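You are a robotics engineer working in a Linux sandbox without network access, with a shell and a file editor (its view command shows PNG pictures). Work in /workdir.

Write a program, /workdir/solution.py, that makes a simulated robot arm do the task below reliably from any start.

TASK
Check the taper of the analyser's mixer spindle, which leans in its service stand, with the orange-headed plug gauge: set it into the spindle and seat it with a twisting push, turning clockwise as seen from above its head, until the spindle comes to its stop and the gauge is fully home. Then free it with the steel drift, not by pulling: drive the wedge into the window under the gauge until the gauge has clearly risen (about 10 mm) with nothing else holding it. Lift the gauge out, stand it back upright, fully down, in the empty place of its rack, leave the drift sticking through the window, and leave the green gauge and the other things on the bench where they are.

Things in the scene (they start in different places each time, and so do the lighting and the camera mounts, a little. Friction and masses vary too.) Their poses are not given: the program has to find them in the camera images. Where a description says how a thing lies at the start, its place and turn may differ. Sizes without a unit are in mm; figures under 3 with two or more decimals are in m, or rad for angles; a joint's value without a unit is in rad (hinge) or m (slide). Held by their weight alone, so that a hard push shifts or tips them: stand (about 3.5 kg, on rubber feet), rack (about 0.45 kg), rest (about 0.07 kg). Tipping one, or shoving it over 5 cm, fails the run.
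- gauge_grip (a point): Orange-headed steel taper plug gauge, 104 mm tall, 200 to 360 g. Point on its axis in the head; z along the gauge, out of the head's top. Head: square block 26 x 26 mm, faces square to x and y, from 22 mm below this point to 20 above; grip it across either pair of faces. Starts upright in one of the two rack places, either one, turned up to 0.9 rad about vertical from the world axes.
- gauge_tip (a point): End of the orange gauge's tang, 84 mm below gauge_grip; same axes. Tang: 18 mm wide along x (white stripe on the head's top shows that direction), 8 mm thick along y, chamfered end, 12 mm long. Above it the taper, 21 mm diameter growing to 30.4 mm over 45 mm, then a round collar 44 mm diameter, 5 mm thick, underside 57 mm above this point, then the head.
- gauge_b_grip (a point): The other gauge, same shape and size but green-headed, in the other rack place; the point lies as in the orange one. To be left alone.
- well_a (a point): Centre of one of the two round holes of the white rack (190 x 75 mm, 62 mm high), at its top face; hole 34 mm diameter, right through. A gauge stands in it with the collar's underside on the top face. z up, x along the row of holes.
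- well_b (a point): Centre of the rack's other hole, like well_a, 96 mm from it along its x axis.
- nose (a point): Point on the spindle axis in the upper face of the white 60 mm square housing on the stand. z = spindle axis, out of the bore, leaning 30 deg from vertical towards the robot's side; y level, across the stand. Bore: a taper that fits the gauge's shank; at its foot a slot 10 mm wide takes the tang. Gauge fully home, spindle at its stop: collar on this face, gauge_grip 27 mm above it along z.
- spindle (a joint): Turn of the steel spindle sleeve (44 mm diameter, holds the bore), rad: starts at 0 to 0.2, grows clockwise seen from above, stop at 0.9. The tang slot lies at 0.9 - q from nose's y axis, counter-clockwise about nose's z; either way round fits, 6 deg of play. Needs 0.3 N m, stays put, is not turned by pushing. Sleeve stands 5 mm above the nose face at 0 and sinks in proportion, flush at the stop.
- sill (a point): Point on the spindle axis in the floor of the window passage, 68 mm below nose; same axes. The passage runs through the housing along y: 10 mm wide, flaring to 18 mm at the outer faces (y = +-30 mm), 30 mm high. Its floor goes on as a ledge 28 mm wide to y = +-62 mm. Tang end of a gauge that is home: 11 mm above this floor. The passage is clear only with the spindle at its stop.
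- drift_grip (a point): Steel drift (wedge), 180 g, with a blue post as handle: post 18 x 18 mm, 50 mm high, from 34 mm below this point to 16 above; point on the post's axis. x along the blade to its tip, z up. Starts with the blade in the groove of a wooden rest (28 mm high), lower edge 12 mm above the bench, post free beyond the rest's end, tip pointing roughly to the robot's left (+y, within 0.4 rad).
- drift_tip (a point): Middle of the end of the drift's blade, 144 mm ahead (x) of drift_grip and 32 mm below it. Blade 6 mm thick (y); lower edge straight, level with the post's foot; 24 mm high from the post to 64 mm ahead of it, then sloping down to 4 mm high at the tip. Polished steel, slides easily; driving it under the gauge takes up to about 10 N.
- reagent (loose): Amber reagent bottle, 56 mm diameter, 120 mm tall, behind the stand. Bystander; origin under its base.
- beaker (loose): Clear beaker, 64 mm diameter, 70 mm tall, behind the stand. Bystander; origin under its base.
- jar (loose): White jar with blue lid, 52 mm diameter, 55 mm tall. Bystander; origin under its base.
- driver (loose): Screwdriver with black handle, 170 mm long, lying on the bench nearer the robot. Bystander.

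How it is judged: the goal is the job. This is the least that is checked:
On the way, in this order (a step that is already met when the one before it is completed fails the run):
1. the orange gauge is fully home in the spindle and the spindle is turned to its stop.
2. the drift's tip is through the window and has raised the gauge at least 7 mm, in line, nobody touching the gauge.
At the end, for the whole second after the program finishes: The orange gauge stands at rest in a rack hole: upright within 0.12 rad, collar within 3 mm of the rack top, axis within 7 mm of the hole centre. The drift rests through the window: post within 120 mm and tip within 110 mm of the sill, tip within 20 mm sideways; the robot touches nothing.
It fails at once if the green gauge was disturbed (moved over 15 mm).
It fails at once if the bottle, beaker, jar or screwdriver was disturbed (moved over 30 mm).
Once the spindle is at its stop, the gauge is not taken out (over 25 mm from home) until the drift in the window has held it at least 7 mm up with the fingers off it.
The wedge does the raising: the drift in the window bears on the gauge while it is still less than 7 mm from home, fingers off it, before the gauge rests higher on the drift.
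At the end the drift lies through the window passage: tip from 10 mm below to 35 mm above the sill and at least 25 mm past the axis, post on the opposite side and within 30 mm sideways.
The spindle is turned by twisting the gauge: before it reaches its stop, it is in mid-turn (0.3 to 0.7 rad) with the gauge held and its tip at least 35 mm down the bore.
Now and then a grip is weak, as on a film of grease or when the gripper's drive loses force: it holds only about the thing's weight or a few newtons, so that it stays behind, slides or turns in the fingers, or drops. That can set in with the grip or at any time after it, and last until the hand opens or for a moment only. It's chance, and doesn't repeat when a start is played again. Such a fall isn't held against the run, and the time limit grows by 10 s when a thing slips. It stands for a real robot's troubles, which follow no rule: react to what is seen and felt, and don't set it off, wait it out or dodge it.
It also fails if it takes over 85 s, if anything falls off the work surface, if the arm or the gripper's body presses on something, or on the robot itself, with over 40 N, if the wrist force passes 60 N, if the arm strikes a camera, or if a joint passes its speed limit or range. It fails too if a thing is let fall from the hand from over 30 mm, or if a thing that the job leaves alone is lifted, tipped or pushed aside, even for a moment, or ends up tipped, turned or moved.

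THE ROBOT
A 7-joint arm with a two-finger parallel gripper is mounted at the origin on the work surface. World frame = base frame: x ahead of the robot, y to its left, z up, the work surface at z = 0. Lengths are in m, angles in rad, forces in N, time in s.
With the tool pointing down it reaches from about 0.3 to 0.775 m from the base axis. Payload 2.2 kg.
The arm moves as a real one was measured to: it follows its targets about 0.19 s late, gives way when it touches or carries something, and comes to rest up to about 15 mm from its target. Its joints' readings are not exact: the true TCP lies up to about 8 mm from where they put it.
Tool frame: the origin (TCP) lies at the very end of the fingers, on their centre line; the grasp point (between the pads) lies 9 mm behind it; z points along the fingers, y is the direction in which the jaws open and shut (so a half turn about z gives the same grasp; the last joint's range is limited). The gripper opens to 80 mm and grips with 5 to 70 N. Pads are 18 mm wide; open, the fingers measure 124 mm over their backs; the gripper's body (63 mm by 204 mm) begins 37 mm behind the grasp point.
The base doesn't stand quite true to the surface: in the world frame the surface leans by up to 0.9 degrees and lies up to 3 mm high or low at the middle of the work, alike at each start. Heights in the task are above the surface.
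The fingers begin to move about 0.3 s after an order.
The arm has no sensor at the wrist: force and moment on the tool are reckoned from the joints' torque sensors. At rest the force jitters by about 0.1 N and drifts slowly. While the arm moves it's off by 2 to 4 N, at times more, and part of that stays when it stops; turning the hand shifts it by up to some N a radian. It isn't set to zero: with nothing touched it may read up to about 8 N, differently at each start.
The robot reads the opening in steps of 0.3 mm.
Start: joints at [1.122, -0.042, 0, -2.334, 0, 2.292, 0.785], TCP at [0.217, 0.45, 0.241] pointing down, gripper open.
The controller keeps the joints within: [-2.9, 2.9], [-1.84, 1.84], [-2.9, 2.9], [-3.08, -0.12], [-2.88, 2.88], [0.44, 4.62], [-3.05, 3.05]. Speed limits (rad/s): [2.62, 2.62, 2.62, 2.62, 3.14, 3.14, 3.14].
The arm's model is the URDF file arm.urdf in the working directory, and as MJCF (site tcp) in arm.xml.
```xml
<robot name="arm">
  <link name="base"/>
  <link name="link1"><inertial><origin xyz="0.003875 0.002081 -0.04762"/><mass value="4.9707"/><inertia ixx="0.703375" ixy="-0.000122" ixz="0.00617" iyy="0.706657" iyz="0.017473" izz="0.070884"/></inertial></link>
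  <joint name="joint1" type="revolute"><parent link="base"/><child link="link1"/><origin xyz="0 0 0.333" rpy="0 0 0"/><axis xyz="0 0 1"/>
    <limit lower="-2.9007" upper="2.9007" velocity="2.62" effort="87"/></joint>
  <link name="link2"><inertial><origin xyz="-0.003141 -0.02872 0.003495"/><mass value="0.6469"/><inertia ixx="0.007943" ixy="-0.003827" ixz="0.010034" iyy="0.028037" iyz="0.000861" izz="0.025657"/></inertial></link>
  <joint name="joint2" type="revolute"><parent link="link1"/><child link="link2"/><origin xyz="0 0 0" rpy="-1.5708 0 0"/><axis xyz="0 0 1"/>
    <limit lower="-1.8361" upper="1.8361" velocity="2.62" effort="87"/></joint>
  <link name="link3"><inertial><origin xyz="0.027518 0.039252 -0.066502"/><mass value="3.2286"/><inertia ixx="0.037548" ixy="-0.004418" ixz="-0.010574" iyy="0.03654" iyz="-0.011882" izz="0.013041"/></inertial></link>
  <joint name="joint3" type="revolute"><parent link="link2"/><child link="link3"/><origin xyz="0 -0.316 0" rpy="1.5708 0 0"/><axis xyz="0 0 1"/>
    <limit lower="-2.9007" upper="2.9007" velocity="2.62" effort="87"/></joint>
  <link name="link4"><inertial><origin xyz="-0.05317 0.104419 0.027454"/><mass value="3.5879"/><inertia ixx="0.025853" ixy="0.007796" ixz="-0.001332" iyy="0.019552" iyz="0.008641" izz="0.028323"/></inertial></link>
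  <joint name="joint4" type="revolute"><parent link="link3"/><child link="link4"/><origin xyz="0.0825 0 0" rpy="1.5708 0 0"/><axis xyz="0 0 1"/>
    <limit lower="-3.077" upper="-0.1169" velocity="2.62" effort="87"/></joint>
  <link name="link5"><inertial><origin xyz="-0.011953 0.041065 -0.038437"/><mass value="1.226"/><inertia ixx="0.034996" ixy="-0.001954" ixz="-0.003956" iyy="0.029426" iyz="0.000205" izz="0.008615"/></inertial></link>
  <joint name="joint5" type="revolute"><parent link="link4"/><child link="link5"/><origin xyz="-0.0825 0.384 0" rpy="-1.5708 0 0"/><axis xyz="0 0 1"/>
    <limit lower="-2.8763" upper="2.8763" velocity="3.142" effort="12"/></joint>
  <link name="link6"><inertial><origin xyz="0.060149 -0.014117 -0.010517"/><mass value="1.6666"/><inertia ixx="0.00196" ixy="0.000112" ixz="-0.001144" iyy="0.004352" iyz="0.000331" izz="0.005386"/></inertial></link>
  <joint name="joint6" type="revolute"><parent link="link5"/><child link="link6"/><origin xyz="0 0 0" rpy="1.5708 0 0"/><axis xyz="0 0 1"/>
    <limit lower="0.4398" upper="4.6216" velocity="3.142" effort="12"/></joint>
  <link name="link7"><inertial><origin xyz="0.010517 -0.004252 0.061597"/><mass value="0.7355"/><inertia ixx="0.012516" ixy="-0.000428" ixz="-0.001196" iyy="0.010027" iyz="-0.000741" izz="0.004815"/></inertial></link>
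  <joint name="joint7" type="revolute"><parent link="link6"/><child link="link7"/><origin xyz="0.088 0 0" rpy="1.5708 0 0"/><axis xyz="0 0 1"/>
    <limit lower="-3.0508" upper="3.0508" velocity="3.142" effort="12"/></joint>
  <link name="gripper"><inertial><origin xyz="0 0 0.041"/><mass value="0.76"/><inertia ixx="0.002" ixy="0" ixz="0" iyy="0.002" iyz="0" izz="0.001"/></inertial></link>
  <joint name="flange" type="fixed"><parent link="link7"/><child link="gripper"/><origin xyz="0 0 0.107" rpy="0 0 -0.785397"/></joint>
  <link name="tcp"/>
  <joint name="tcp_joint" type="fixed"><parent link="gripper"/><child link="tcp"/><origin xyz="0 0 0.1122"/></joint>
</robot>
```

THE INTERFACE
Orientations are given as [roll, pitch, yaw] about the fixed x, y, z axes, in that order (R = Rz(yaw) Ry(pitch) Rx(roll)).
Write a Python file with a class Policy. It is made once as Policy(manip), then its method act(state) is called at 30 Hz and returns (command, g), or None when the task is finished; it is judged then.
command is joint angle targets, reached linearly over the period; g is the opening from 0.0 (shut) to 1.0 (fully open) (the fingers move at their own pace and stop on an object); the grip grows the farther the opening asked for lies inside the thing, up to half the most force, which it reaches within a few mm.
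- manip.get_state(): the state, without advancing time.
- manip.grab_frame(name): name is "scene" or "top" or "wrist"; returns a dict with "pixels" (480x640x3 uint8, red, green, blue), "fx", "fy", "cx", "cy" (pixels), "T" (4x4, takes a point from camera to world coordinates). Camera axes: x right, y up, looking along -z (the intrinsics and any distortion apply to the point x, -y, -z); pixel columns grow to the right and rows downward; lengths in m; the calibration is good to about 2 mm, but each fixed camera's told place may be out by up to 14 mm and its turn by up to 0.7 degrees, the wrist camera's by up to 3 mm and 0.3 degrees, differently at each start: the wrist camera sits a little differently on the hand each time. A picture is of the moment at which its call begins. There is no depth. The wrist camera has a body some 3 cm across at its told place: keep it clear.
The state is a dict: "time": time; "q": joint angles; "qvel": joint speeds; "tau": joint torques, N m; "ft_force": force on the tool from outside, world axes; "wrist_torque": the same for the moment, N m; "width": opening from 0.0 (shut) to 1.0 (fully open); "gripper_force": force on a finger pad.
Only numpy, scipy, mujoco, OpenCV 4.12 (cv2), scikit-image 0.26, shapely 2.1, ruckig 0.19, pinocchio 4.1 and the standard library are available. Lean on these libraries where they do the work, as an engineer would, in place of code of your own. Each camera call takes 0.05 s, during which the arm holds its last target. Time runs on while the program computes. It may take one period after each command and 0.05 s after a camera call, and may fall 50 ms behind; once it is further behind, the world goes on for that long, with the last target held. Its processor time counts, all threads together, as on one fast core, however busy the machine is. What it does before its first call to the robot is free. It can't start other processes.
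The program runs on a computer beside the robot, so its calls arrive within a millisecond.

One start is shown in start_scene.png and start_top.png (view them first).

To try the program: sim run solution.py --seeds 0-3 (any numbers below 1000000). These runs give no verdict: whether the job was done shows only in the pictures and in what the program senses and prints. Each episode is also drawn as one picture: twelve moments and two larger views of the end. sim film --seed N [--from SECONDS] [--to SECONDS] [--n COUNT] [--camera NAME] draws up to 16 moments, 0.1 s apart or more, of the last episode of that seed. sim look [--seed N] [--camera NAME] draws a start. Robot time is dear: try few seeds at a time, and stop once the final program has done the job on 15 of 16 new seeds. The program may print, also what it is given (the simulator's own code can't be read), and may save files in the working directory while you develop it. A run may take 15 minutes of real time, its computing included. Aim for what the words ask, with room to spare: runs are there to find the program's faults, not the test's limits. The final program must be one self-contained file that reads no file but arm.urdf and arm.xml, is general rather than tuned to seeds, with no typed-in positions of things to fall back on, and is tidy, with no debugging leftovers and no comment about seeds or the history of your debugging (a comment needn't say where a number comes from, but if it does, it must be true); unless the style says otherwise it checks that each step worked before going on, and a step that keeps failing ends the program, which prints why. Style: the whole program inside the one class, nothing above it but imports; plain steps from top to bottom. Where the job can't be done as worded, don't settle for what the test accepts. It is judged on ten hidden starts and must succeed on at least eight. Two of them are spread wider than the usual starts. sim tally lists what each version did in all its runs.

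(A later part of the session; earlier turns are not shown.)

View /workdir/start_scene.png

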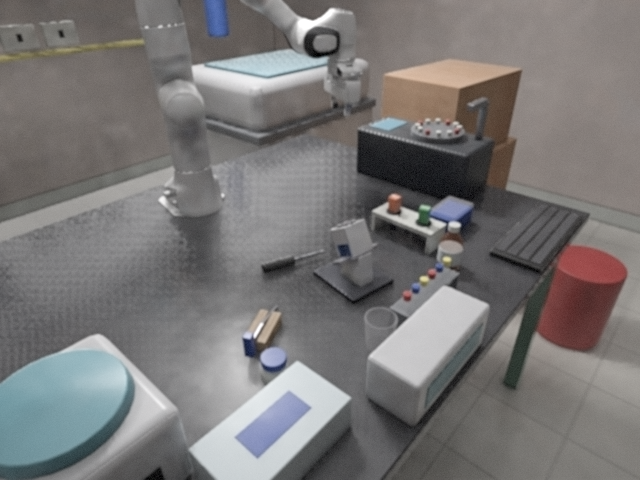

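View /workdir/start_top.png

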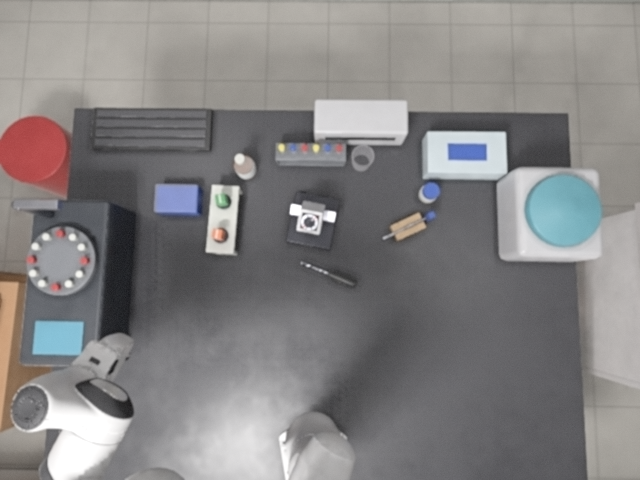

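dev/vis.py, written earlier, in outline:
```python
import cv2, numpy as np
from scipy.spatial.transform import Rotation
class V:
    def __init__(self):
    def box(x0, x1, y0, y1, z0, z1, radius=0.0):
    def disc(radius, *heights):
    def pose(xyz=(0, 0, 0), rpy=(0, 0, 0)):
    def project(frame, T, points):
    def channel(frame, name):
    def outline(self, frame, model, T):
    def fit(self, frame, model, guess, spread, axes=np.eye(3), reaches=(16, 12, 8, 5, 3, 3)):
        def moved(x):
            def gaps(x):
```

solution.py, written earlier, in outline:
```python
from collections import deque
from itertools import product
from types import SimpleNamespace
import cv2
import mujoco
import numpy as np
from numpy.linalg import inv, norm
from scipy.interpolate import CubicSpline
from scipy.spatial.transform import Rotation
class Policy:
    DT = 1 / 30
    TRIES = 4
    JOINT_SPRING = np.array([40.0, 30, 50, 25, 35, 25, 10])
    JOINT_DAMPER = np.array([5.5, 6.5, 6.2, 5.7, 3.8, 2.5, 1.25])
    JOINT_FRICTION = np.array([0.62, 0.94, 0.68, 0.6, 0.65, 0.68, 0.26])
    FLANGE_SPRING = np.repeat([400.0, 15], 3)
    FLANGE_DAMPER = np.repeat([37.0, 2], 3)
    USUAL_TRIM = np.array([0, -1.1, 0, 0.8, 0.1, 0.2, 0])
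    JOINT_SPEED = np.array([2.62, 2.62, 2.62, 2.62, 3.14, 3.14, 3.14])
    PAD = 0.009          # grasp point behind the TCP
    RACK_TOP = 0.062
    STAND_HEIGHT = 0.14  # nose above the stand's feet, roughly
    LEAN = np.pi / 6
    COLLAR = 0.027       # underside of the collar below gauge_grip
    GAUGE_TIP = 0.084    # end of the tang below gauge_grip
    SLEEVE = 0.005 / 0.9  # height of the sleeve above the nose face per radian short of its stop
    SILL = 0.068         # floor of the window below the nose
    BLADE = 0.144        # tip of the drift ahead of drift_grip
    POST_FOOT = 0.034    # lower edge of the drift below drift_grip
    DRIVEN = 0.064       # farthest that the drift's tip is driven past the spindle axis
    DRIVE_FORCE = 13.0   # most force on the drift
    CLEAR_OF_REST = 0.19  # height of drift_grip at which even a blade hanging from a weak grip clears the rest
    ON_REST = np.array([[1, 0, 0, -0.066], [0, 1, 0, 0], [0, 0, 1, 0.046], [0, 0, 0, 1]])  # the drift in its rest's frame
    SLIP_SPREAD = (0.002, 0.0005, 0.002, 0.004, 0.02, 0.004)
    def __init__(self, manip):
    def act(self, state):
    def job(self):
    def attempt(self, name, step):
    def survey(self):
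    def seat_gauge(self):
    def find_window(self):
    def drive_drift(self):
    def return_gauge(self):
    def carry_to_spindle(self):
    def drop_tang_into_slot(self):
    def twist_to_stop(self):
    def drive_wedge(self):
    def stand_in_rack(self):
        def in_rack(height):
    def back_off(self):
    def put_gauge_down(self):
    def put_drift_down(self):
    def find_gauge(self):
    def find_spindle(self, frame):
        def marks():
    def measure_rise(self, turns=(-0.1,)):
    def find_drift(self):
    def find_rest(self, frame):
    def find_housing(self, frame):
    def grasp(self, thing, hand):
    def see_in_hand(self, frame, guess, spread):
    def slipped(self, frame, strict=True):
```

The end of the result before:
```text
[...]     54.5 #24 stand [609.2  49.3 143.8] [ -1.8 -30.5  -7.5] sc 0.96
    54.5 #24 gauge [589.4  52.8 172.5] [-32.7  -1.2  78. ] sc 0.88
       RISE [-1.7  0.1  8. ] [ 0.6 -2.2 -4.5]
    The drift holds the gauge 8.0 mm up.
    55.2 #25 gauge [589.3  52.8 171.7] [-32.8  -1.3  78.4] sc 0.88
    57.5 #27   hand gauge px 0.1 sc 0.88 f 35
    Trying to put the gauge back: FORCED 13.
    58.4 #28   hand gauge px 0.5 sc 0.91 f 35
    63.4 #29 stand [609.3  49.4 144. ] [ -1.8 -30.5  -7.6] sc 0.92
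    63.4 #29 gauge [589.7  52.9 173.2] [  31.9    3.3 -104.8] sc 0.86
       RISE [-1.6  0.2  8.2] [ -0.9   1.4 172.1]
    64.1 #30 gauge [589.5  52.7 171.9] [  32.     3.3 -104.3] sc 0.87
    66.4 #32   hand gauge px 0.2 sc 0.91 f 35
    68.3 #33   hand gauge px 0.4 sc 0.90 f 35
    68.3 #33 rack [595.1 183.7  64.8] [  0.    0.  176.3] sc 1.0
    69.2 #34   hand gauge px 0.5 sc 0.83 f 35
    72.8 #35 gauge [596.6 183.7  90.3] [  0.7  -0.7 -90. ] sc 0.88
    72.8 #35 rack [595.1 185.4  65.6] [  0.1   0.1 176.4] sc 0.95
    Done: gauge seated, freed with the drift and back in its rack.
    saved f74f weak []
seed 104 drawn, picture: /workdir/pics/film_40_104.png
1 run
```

```bash
cd /workdir && sim tally | tail -6; python3 - <<'EOF'
import sys,pickle,cv2,numpy as np
sys.path.insert(0,'.');sys.path.insert(0,'dev')
from solution import Policy
from vis import draw
from numpy.linalg import inv
from scipy.spatial.transform import Rotation as R
np.set_printoptions(suppress=True,precision=1)
P=Policy(None);ims=[]
for tag,i in (('e917',15),('10a2',19),('b914',15),('9390',15),('f74f',24),('e6f7',22)):
    log,fr=pickle.load(open(f'data/run_{tag}.pkl','rb'))
    f=fr[i];best={}
    for nm,g,sp,ax,T,sc in f['fits']:
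        if sc>=best.get(nm,(0,-1))[1]:best[nm]=(T,sc)
    P.stand.pose,P.gauge.pose=best['stand'][0],best['gauge'][0]
    im=f['pixels'][...,::-1].copy()
    try:
        P.locate(f,P.drift,[.01,.003,.001,.06,.01,.04],[P.in_window(t) for t in(.045,.055,.065)],axes=P.in_window(0),behind=[P.stand,P.gauge])
        D=inv(P.in_window(0))@P.drift.pose
        print(tag,'depth',P.drift_depth(P.drift.pose)*1e3,D[:3,3]*1e3,R.from_matrix(D[:3,:3]).as_euler('xyz',degrees=True),'rise',(inv(P.stand.pose)@P.gauge.pose)[2,3]*1e3-27)
        draw(P,f,P.drift.model,P.drift.pose,im,1)
    except RuntimeError as e: print(tag,e)
    cam=[(inv(x['stand'])@x['hand']@inv(log[0]['hand'])@fr[0]['T'])[:3,3]*1e3 for x in log if x['held']=='drift'][-1];print('  camera in nose frame',cam)
    ims.append(im)
cv2.imwrite('data/v.png',np.vstack([np.hstack(ims[:3]),np.hstack(ims[3:])]))
EOF
```

View /workdir/data/v.png

```text
version 15, dev/logged.py: 3 runs, on seeds 4-6; peak wrist force 16 N, highest fall 0 mm, largest shift of a thing to be left alone 35 mm
version 16, dev/logged.py: 4 runs, on seeds 100-103; peak wrist force 18 N, highest fall 0 mm, largest shift of a thing to be left alone 1 mm
version 17, dev/logged.py: 2 runs, on seeds 100-101; peak wrist force 16 N, highest fall 166 mm, largest shift of a thing to be left alone 0 mm
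version 18, dev/logged.py: 2 runs, on seeds 100-101; peak wrist force 21 N, highest fall 64 mm, largest shift of a thing to be left alone 0 mm
version 19, dev/logged.py: 1 runs, on seeds 104; peak wrist force 13 N, highest fall 0 mm, largest shift of a thing to be left alone 0 mm
The program as it stands hasn't run.
e917 depth 57.108707872624564 [57.1  0.  -1.1] [ 1.1  0.3 -1. ] rise 8.281643114798342
  camera in nose frame [ 23.  -51.1  70. ]
10a2 depth 57.95961665554482 [58.   1.3 -0.1] [ 1.2  0.  -0.5] rise 8.63751806975543
  camera in nose frame [ 21.  -50.5  71.3]
b914 depth 57.98887920137374 [58.   0.5 -0.5] [ 1.5  0.1 -1.2] rise 8.370764884003592
  camera in nose frame [ 22.4 -51.   71.8]
9390 depth 58.37157157571154 [58.4  1.6 -0.4] [ 1.4  0.1 -0.4] rise 8.477476598885922
  camera in nose frame [ 20.6 -50.   70.4]
f74f depth 57.307944986518365 [57.3  1.7 -0.3] [ 0.8  0.1 -1.4] rise 7.995228927016704
  camera in nose frame [ 22.9 -50.4  72.4]
e6f7 depth 60.05282684386298 [60.1 -0.4  0.2] [ 1.  -0.1 -0. ] rise 9.1747480961562
  camera in nose frame [ 21.3 -48.2  70.9]
```

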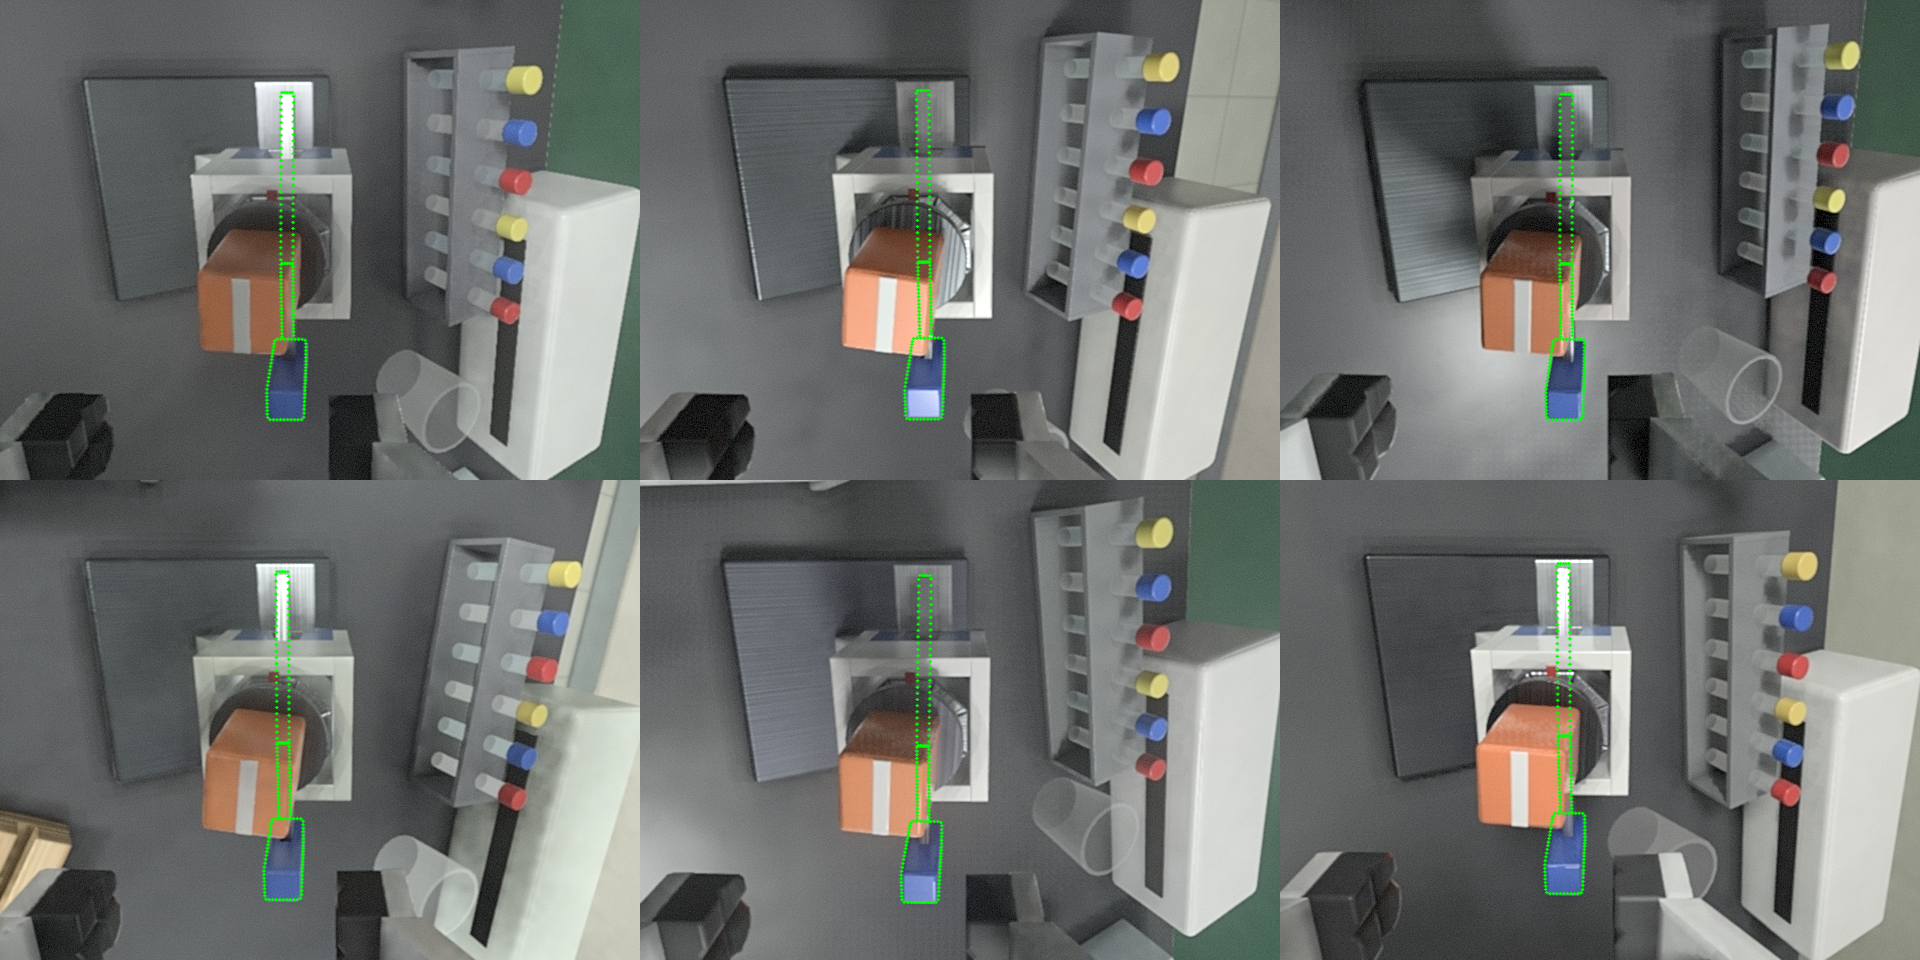

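```bash
cd /workdir && cat dev/t5.py; ls data | head -30; sim --help 2>&1 | head -30
```

```text
import sys,pickle,numpy as np;sys.path.insert(0,'.')
from solution import Policy
from numpy.linalg import inv
P=Policy(None);l,f=pickle.load(open('data/p1.pkl','rb'));q0=l[0][0]['q'];P.mount=inv(P.kinematics(q0)[0])@f[2]['T'];P.lag=lambda:np.zeros(3)
P.joints=q0.copy();list(P.lean_elbow());P.stand.pose=P.pose([.6,.05,.14],[0,-np.pi/6,-.1])
list(P.move(P.viewing(P.stand.pose[:3,3],P.in_window(0)@P.drift_grasp(),.21)));j,g=P.joints,P.goal
def tr(W):
    P.joints,P.goal=j,g;n=0
    for i,G in enumerate(W):
        try:n+=len(list(P.move(G)))
        except RuntimeError:return f'  x{i}'
    return f'{n/30:4.1f}'
for yaw in(1.1,2.1):
  print('yaw',yaw)
  for y in(-.15,-.25,-.35,-.4,-.45,-.5):
    o=[]
    for x in(.28,.33,.4,.5,.55,.6,.63,.66,.7):
        D=P.pose([x,y,.046],[0,0,yaw]);H=D@P.drift_grasp()
        o.append(tr([P.viewing((D@[.05,0,0,1])[:3],H,.23),H@P.pose([0,0,-.05]),H,P.shifted(H,[0,0,.04]),P.in_window(-.08,.02)@P.drift_grasp()]))
    print(y,*o)
P.joints=q0.copy();list(P.lean_elbow());j,g=P.joints,P.goal
for y in(.1,.2,.3,.4,.45):
    o=[]
    for x in(.28,.33,.4,.5,.55,.6,.63,.66,.7):
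        H=P.pose([x,y,.081],[np.pi,0,1.2])
        o.append(tr([P.viewing(H[:3,3],P.pose(rpy=[np.pi,0,1.57]),.21),H@P.pose([0,0,-.05]),H,P.shifted(H,[0,0,.14]),P.in_spindle(.1,.8)@P.gauge_grasp(-np.pi/2),P.pose([x,y-.035,.21],[np.pi,0,1.57])]))
    print(y,*o)
p0_17992139454.pkl
p1.pkl
run_0118.pkl
run_047f.pkl
run_10a2.pkl
run_291d.pkl
run_4090.pkl
run_4d9c.pkl
run_9390.pkl
run_b914.pkl
run_e6f7.pkl
run_e917.pkl
run_f74f.pkl
v.png
w.png
usage: sim [-h] {run,look,film,tally} ...

positional arguments:
  {run,look,film,tally}

options:
  -h, --help            show this help message and exit
```

```bash
cd /workdir && sed -i 's/^list(P.move(P.viewing(P.stand/P.rest=P.pose([.5,-.2,0]);list(P.move(P.viewing(P.stand/; s/D=P.pose(\[x,y,.046\],\[0,0,yaw\]);/D=P.pose([x,y,.046],[0,0,yaw]);P.rest=D@inv(P.ON_REST);/; s/P.shifted(H,\[0,0,.04\])/P.shifted(H,[0,0,.144])/; s/for yaw in(1.1,2.1)/for yaw in(1.05,1.57,2.1)/' dev/t5.py && python3 dev/t5.py
```

```text
yaw 1.05
-0.15  6.3  5.9  5.2  4.7  4.8  5.1  5.5  5.9  6.6
-0.25  6.0  5.7  5.2  5.0  5.2  5.7  6.1  6.7  7.4
-0.35  6.1  5.9  5.8  5.7  6.1  7.1  7.8  8.1  7.8
-0.4  6.4  6.3  6.1  6.4  7.2  8.2  8.3  8.2   x1
-0.45  6.8  6.7  6.7  7.6  8.5  8.7  8.5 11.1   x0
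-0.5  7.3  7.3  7.7  9.1  9.1  8.7   x1   x0   x0
yaw 1.57
-0.15  6.1  5.6  5.0  4.6  4.8  5.3  5.8  6.4  7.2
-0.25  5.8  5.5  5.2  5.1  5.6  6.4  7.0  7.6  7.5
-0.35  6.1  6.0  5.9  6.3  7.2  8.1  8.1  8.0   x1
-0.4  6.5  6.4  6.4  7.4  8.4  8.4  8.2  8.1   x1
-0.45  6.9  6.9  7.2  8.7  8.8  8.6  9.7   x1   x0
-0.5  7.6  7.8  8.8  9.3  9.0   x1   x1   x0   x0
yaw 2.1
-0.15  5.9  5.5  5.0  4.9  5.4  6.1  6.7  7.3  7.4
-0.25  5.8  5.5  5.3  5.7  6.3  7.3  7.7  7.6  7.6
-0.35  6.1  6.0  6.0  7.0  8.0  8.1  8.0  7.9   x1
-0.4  6.5  6.4  6.6  8.1  8.4  8.3  8.1   x1   x0
-0.45  7.0  7.1  7.6  8.8  8.7  8.5   x1   x0   x0
-0.5  7.8  8.1  9.2  9.1  8.8   x1   x0   x0   x0
0.1   x0  6.4  5.7  5.2  5.4  5.7  6.5  7.7  9.8
0.2   x0  6.5  5.6  5.1  5.2  5.7  6.8  8.3 10.3
0.3   x0  6.5  6.0  5.6  5.8  7.1  8.5 10.0 10.2
0.4  7.2  7.0  6.7  6.5  7.6 10.0 10.5 10.2   x3
0.45  7.5  7.3  7.0  7.4  9.6 10.7 10.4 18.5   x0
```

```bash
cd /workdir && awk 'length>124{print FILENAME": "FNR": "length}' solution.py; python3 - <<'EOF'
import re
s=open('solution.py').read()
for n in set(re.findall(r'def (\w+)',s))|set(re.findall(r'^    ([A-Z_]+) =',s,re.M)):
    if len(re.findall(r'\b'+n+r'\b',s))<2: print('unused',n)
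EOF
sed -n 20,48p solution.py; sed -n 138,345p solution.py
```

```text
solution.py: 314: 128
solution.py: 325: 132
solution.py: 338: 135
solution.py: 355: 125
solution.py: 395: 127
solution.py: 399: 129
solution.py: 403: 128
solution.py: 579: 128
unused act
unused __init__
    DT = 1 / 30
    TRIES = 4

    # The arm acts like springs and dampers at the joints and at the flange, with dry friction.
    JOINT_SPRING = np.array([40.0, 30, 50, 25, 35, 25, 10])
    JOINT_DAMPER = np.array([5.5, 6.5, 6.2, 5.7, 3.8, 2.5, 1.25])
    JOINT_FRICTION = np.array([0.62, 0.94, 0.68, 0.6, 0.65, 0.68, 0.26])
    FLANGE_SPRING = np.repeat([400.0, 15], 3)
    FLANGE_DAMPER = np.repeat([37.0, 2], 3)
    USUAL_TRIM = np.array([0, -1.1, 0, 0.8, 0.1, 0.2, 0])
    JOINT_SPEED = np.array([2.62, 2.62, 2.62, 2.62, 3.14, 3.14, 3.14])

    PAD = 0.009          # grasp point behind the TCP
    RACK_TOP = 0.062
    STAND_HEIGHT = 0.14  # nose above the stand's feet, roughly
    LEAN = np.pi / 6
    COLLAR = 0.027       # underside of the collar below gauge_grip
    GAUGE_TIP = 0.084    # end of the tang below gauge_grip
    SLEEVE = 0.005 / 0.9  # height of the sleeve above the nose face per radian short of its stop
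    SILL = 0.068         # floor of the window below the nose
    BLADE = 0.144        # tip of the drift ahead of drift_grip
    POST_FOOT = 0.034    # lower edge of the drift below drift_grip
    DRIVEN = 0.064       # farthest that the drift's tip is driven past the spindle axis
    DRIVE_FORCE = 13.0   # most force on the drift
    CLEAR_OF_REST = 0.19  # height of drift_grip at which even a blade hanging from a weak grip clears the rest
    ON_REST = np.array([[1, 0, 0, -0.066], [0, 1, 0, 0], [0, 0, 1, 0.046], [0, 0, 0, 1]])  # the drift in its rest's frame
    SLIP_SPREAD = (0.002, 0.0005, 0.002, 0.004, 0.02, 0.004)

    def __init__(self, manip):
        self.stand.pose = self.find_housing(frame)

    def seat_gauge(self):
        gauge = self.gauge
        yield from self.find_gauge()
        if self.nearest_holder(gauge.pose) is self.stand:
            yield from self.grasp(gauge, self.gauge_grasp_in_spindle(0.5))
        else:
            yield from self.grasp(gauge, self.gauge_grasp_in_rack())
            yield from self.lift(self.rack.pose[:3, 2], 0.02, 0.14)
            yield from self.carry_to_spindle()
        yield from self.drop_tang_into_slot()
        stop_felt = yield from self.twist_to_stop()
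        yield from self.release()
        yield from self.move(self.goal @ self.pose([0, 0, -0.065]))
        rise = yield from self.measure_rise(turns=(-0.1, 0.3, 0.7))
        if rise > 0.003:
            raise RuntimeError(f"the gauge stands {1000 * rise:.0f} mm short of home")
        # At the stop, the play of its slot leaves the tang about 0.1 rad past the nose's y axis.
        if self.tang_turn(gauge.pose) > (-0.04 if stop_felt else -0.1):
            raise RuntimeError("the spindle is short of its stop")

    def find_window(self):
        """Measure the stand with the hand turned as it will be for the drift, so that the arm's errors cancel."""
        yield from self.move(self.viewing(self.stand.pose[:3, 3], self.in_window(0) @ self.drift_grasp(), 0.21))
        self.locate((yield from self.look()), self.stand, [0.005, 0.005, 0.005, 0.01, 0.01, 0.02], behind=[self.gauge])

    def drive_drift(self):
        drift, stand = self.drift, self.stand
        yield from self.find_drift()
        yield from self.grasp(drift, drift.pose @ self.drift_grasp())
        if self.is_in_window(drift.pose):
            self.soft = True
            yield from self.move(self.holding_at(self.in_window(self.drift_depth(drift.pose))), speed=0.6)
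        else:
            yield from self.lift([0, 0, 1], 0.014, self.CLEAR_OF_REST - drift.pose[2, 3])
            yield from self.line_up(self.in_window(-0.08, 0.02), arc=0.03)
            yield from self.move(self.holding_at(self.in_window(-0.045, 0.005)))
            yield from self.move(self.holding_at(self.in_window(-0.015, 0.001)), speed=0.6)
        fully_in = yield from self.drive_wedge()
        yield from self.release()
        yield from self.move(self.shifted(self.goal, 0.1 * stand.pose[:3, 2]))
        yield from self.move(self.in_spindle(0.075, 0) @ self.gauge_grasp(0))
        rise = yield from self.measure_rise()
        if rise < (0.007 if fully_in else 0.0085):
            raise RuntimeError(f"the gauge has risen by only {1000 * rise:.0f} mm")
        print(f"The drift holds the gauge {1000 * rise:.1f} mm up.")

    def return_gauge(self):
        gauge = self.gauge
        yield from self.find_gauge()
        if self.nearest_holder(gauge.pose) is self.stand:
            yield from self.grasp(gauge, self.gauge_grasp_in_spindle(np.pi / 2))
            yield from self.lift(self.stand.pose[:3, 2], 0.018, 0.07)
            yield from self.stand_in_rack()
        elif not self.is_down_in_rack():
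            yield from self.grasp(gauge, self.gauge_grasp_in_rack())
            yield from self.lift(self.rack.pose[:3, 2], 0.02, 0.07)
            yield from self.stand_in_rack()
        else:
            return
        yield from self.move(self.goal @ self.pose([0, 0, -0.07]))
        frame = yield from self.look()
        self.locate(frame, gauge, [0.005, 0.005, 0.005, 0.05, 0.05, 0.1])
        self.locate(frame, self.rack, [0.003, 0.003, 0.003, 0.005, 0.005, 0.03], behind=[gauge], model=self.rack.model[:1])
        if not self.is_down_in_rack():
            raise RuntimeError("the gauge does not stand fully down in the rack")

    # ---------------------------------------------------------------- the job's parts

    def carry_to_spindle(self):
        """Look at the stand past the held gauge, then put the gauge halfway down the bore."""
        if (inv(self.stand.pose) @ self.holding_at(self.in_spindle(0, self.slot)))[0, 0] < 0:
            self.in_hand = self.in_hand @ self.pose(rpy=[0, 0, np.pi])  # the tang fits either way round
        yield from self.move(self.holding_at(self.in_spindle(0.1, self.slot)) @ self.pose([-0.045, 0.01, 0]), arc=0.02)
        frame = yield from self.look()
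        self.slipped(frame)
        self.find_spindle(frame)
        yield from self.line_up(self.in_spindle(0.072, self.slot))
        yield from self.move(self.holding_at(self.in_spindle(0.022, self.slot)), speed=0.7)

    def drop_tang_into_slot(self):
        """Lower the gauge as far as it goes, at other turns if the tang lands beside its slot."""
        self.soft = True
        for error in (0, 0.2, -0.2, 0.4, -0.4):
            yield from self.lower(self.stand.pose[:3, 2], self.held_in(self.stand.pose)[2, 3] - self.COLLAR + 0.008)
            if self.held_in(self.stand.pose)[2, 3] - self.COLLAR < 0.009:
                return
            yield from self.move(self.holding_at(self.in_spindle(0.022, self.tang_turn(self.holding(self.hand)))))
            yield from self.move(self.holding_at(self.in_spindle(0.022, self.slot + error)))
        raise RuntimeError("the tang does not enter its slot")

    def twist_to_stop(self):
        """Push and turn the gauge clockwise to the spindle's stop. Returns whether the stop was felt."""
        nose, axis = self.stand.pose, self.stand.pose[:3, 2]
        start, first = inv(nose) @ self.goal, self.tang_turn(self.holding(self.hand))
        unloaded = self.state["wrist_torque"] @ axis
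        turn, rate, stop_felt = first, 0.0, False
        yield from self.press(-10 * axis)
        while turn > -0.45 and not stop_felt:
            rate += np.clip((0.8 if turn > -0.02 else 0.3) - rate, -0.1, 0.08)
            turn -= rate * self.DT
            self.aim(nose @ self.pose([0, 0, self.SLEEVE * (turn - first)], [0, 0, turn - first]) @ start)
            yield
            self.check_width()
            stop_felt = self.state["wrist_torque"] @ axis - unloaded > (0.7 if turn < -0.2 else 1.1)
        yield from self.wait(0.2)
        return stop_felt

    def drive_wedge(self):
        """Slide the drift along the window's floor, adding force while it lags. Returns whether it goes no farther."""
        _, across, axis = self.stand.pose[:3, :3].T
        self.soft = True
        start, first = self.goal, self.drift_depth(self.holding(self.goal))
        tip, depth, force, limit, firm = first, first, 0.0, 8.0, 0.0
        while depth < self.DRIVEN - 0.002 and firm < 0.5:
            if depth < 0.045:  # beyond this the blade can come to a firm stop, and more force would shove the stand
                limit = min(force + 8, self.DRIVE_FORCE)
            tip = min(tip + 0.035 * self.DT, depth + 0.012, self.DRIVEN)
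            self.aim(self.shifted(start, (tip - first) * across))
            force = np.clip(force + 2500 * (self.lag() @ across) * self.DT, 0, limit)
            firm += self.DT * (force == limit)
            self.push = force * across - np.interp(tip, [0, 0.04], [0, 3]) * axis
            yield
            self.check_width()
            depth = self.drift_depth(self.holding(self.hand))
        yield from self.press(np.zeros(3))
        if depth < 0.04:
            raise RuntimeError("the drift is stuck short of the gauge")
        return firm >= 0.5

    def stand_in_rack(self):
        """Look at the rack past the held gauge, stand the gauge in the empty hole and let go."""
        rack, yaw = self.rack, self.bearing(self.in_hand[:3, 0])

        def in_rack(height):
            return self.pose(rack.pose[:3, 3] + [0, 0, self.COLLAR + height], [0, 0, np.pi / 2 - yaw])

        yield from self.move(self.holding_at(in_rack(0.125)) @ self.pose([-0.035, 0, 0]), arc=0.03)
        frame = yield from self.look()
        self.slipped(frame)
        guesses = [rack.pose @ self.pose([x, y, 0]) for x, y in ((0, 0), (0.01, 0), (-0.01, 0), (0, 0.01), (0, -0.01))]
        self.locate(frame, rack, [0.008, 0.008, 0.005, 0.01, 0.01, 0.1], guesses)
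        yield from self.line_up(in_rack(0.068))
        yield from self.move(self.holding_at(in_rack(0.014)), speed=0.7)
        yield from self.lower(rack.pose[:3, 2], 0.026)
        yield from self.release()

    # ---------------------------------------------------------------- after a failure

    def back_off(self):
        self.stay()
        self.trim = self.USUAL_TRIM
        if self.held:
            self.slipped((yield from self.look()), strict=False)
        if self.held is self.gauge:
            yield from self.put_gauge_down()
        elif self.held is self.drift:
            yield from self.put_drift_down()
        self.opening = 0.75
        yield from self.wait(0.6)
        yield from self.move(self.goal @ self.pose([0, 0, -0.05]))
        yield from self.move(self.shifted(self.goal, [0, 0, max(0, 0.22 - self.goal[2, 3])]))
        self.gauge_measured = False

    def put_gauge_down(self):
        """Into the hole that its tip is in or over, or else into the rack."""
        holder = self.nearest_holder(self.holding(self.hand))
        held = self.held_in(holder.pose)
        x, y, z, _ = held @ [0, 0, -self.GAUGE_TIP, 1]
        if np.hypot(x, y) > 0.025:
            yield from self.move(self.shifted(self.goal, [0, 0, 0.04]))
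            yield from self.stand_in_rack()
            return
        if z > -0.005:
            for height in (held[2, 3] + 0.005, self.COLLAR + 0.025):
                yield from self.move(self.holding_at(holder.pose @ self.pose([0, 0, height], [0, 0, self.bearing(held[:, 0])])))
        yield from self.lower(holder.pose[:3, 2], self.held_in(holder.pose)[2, 3] - self.COLLAR + 0.008)
        yield from self.release()

    def put_drift_down(self):
        """Leave it in the window if it is well in, lower it where it was picked up, or else stand it beside its rest."""
        drift, now = self.drift, self.holding(self.hand)
        if self.is_in_window(now) and self.drift_depth(now) > 0.02:
            yield from self.release()
            return
        if norm((now - drift.pose)[:2, 3]) > 0.02:
            yield from self.move(self.shifted(self.goal, -max(self.drift_depth(now) + 0.07, 0) * self.stand.pose[:3, 1]), speed=0.7)
            yield from self.move(self.shifted(self.goal, [0, 0, self.CLEAR_OF_REST - now[2, 3]]))
            aside = -0.085 * np.sign(self.rest[0, 3] - 0.5)
            drift.pose = self.pose(self.rest[:3, 3] + [aside, -0.11, self.POST_FOOT], [0, 0, np.pi / 2])
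            yield from self.move(self.shifted(drift.pose, [0, 0, self.CLEAR_OF_REST - self.POST_FOOT]) @ self.drift_grasp())
            self.slipped((yield from self.look()), strict=False)
            above, self.soft = self.shifted(drift.pose, [0, 0, 0.025]), True
            if self.held:  # a blade that hangs steeply from a weak grip is levelled by the bench
                hangs = abs(self.holding(self.hand)[2, 0]) > 0.4
                yield from self.move(above @ self.drift_grasp() if hangs else self.holding_at(above), speed=0.6)
        if self.held:
            yield from self.lower([0, 0, 1], self.holding(self.hand)[2, 3] - drift.pose[2, 3] + 0.01)
            yield from self.release()
            drift.pose = self.pose([*drift.pose[:2, 3], max(drift.pose[2, 3], self.POST_FOOT)], [0, 0, self.bearing(drift.pose[:, 0])])

    # ---------------------------------------------------------------- finding things

    def find_gauge(self):
        """Locate the gauge in the rack or the spindle, unless it has just been seen."""
        gauge = self.gauge
        if self.gauge_measured:
```

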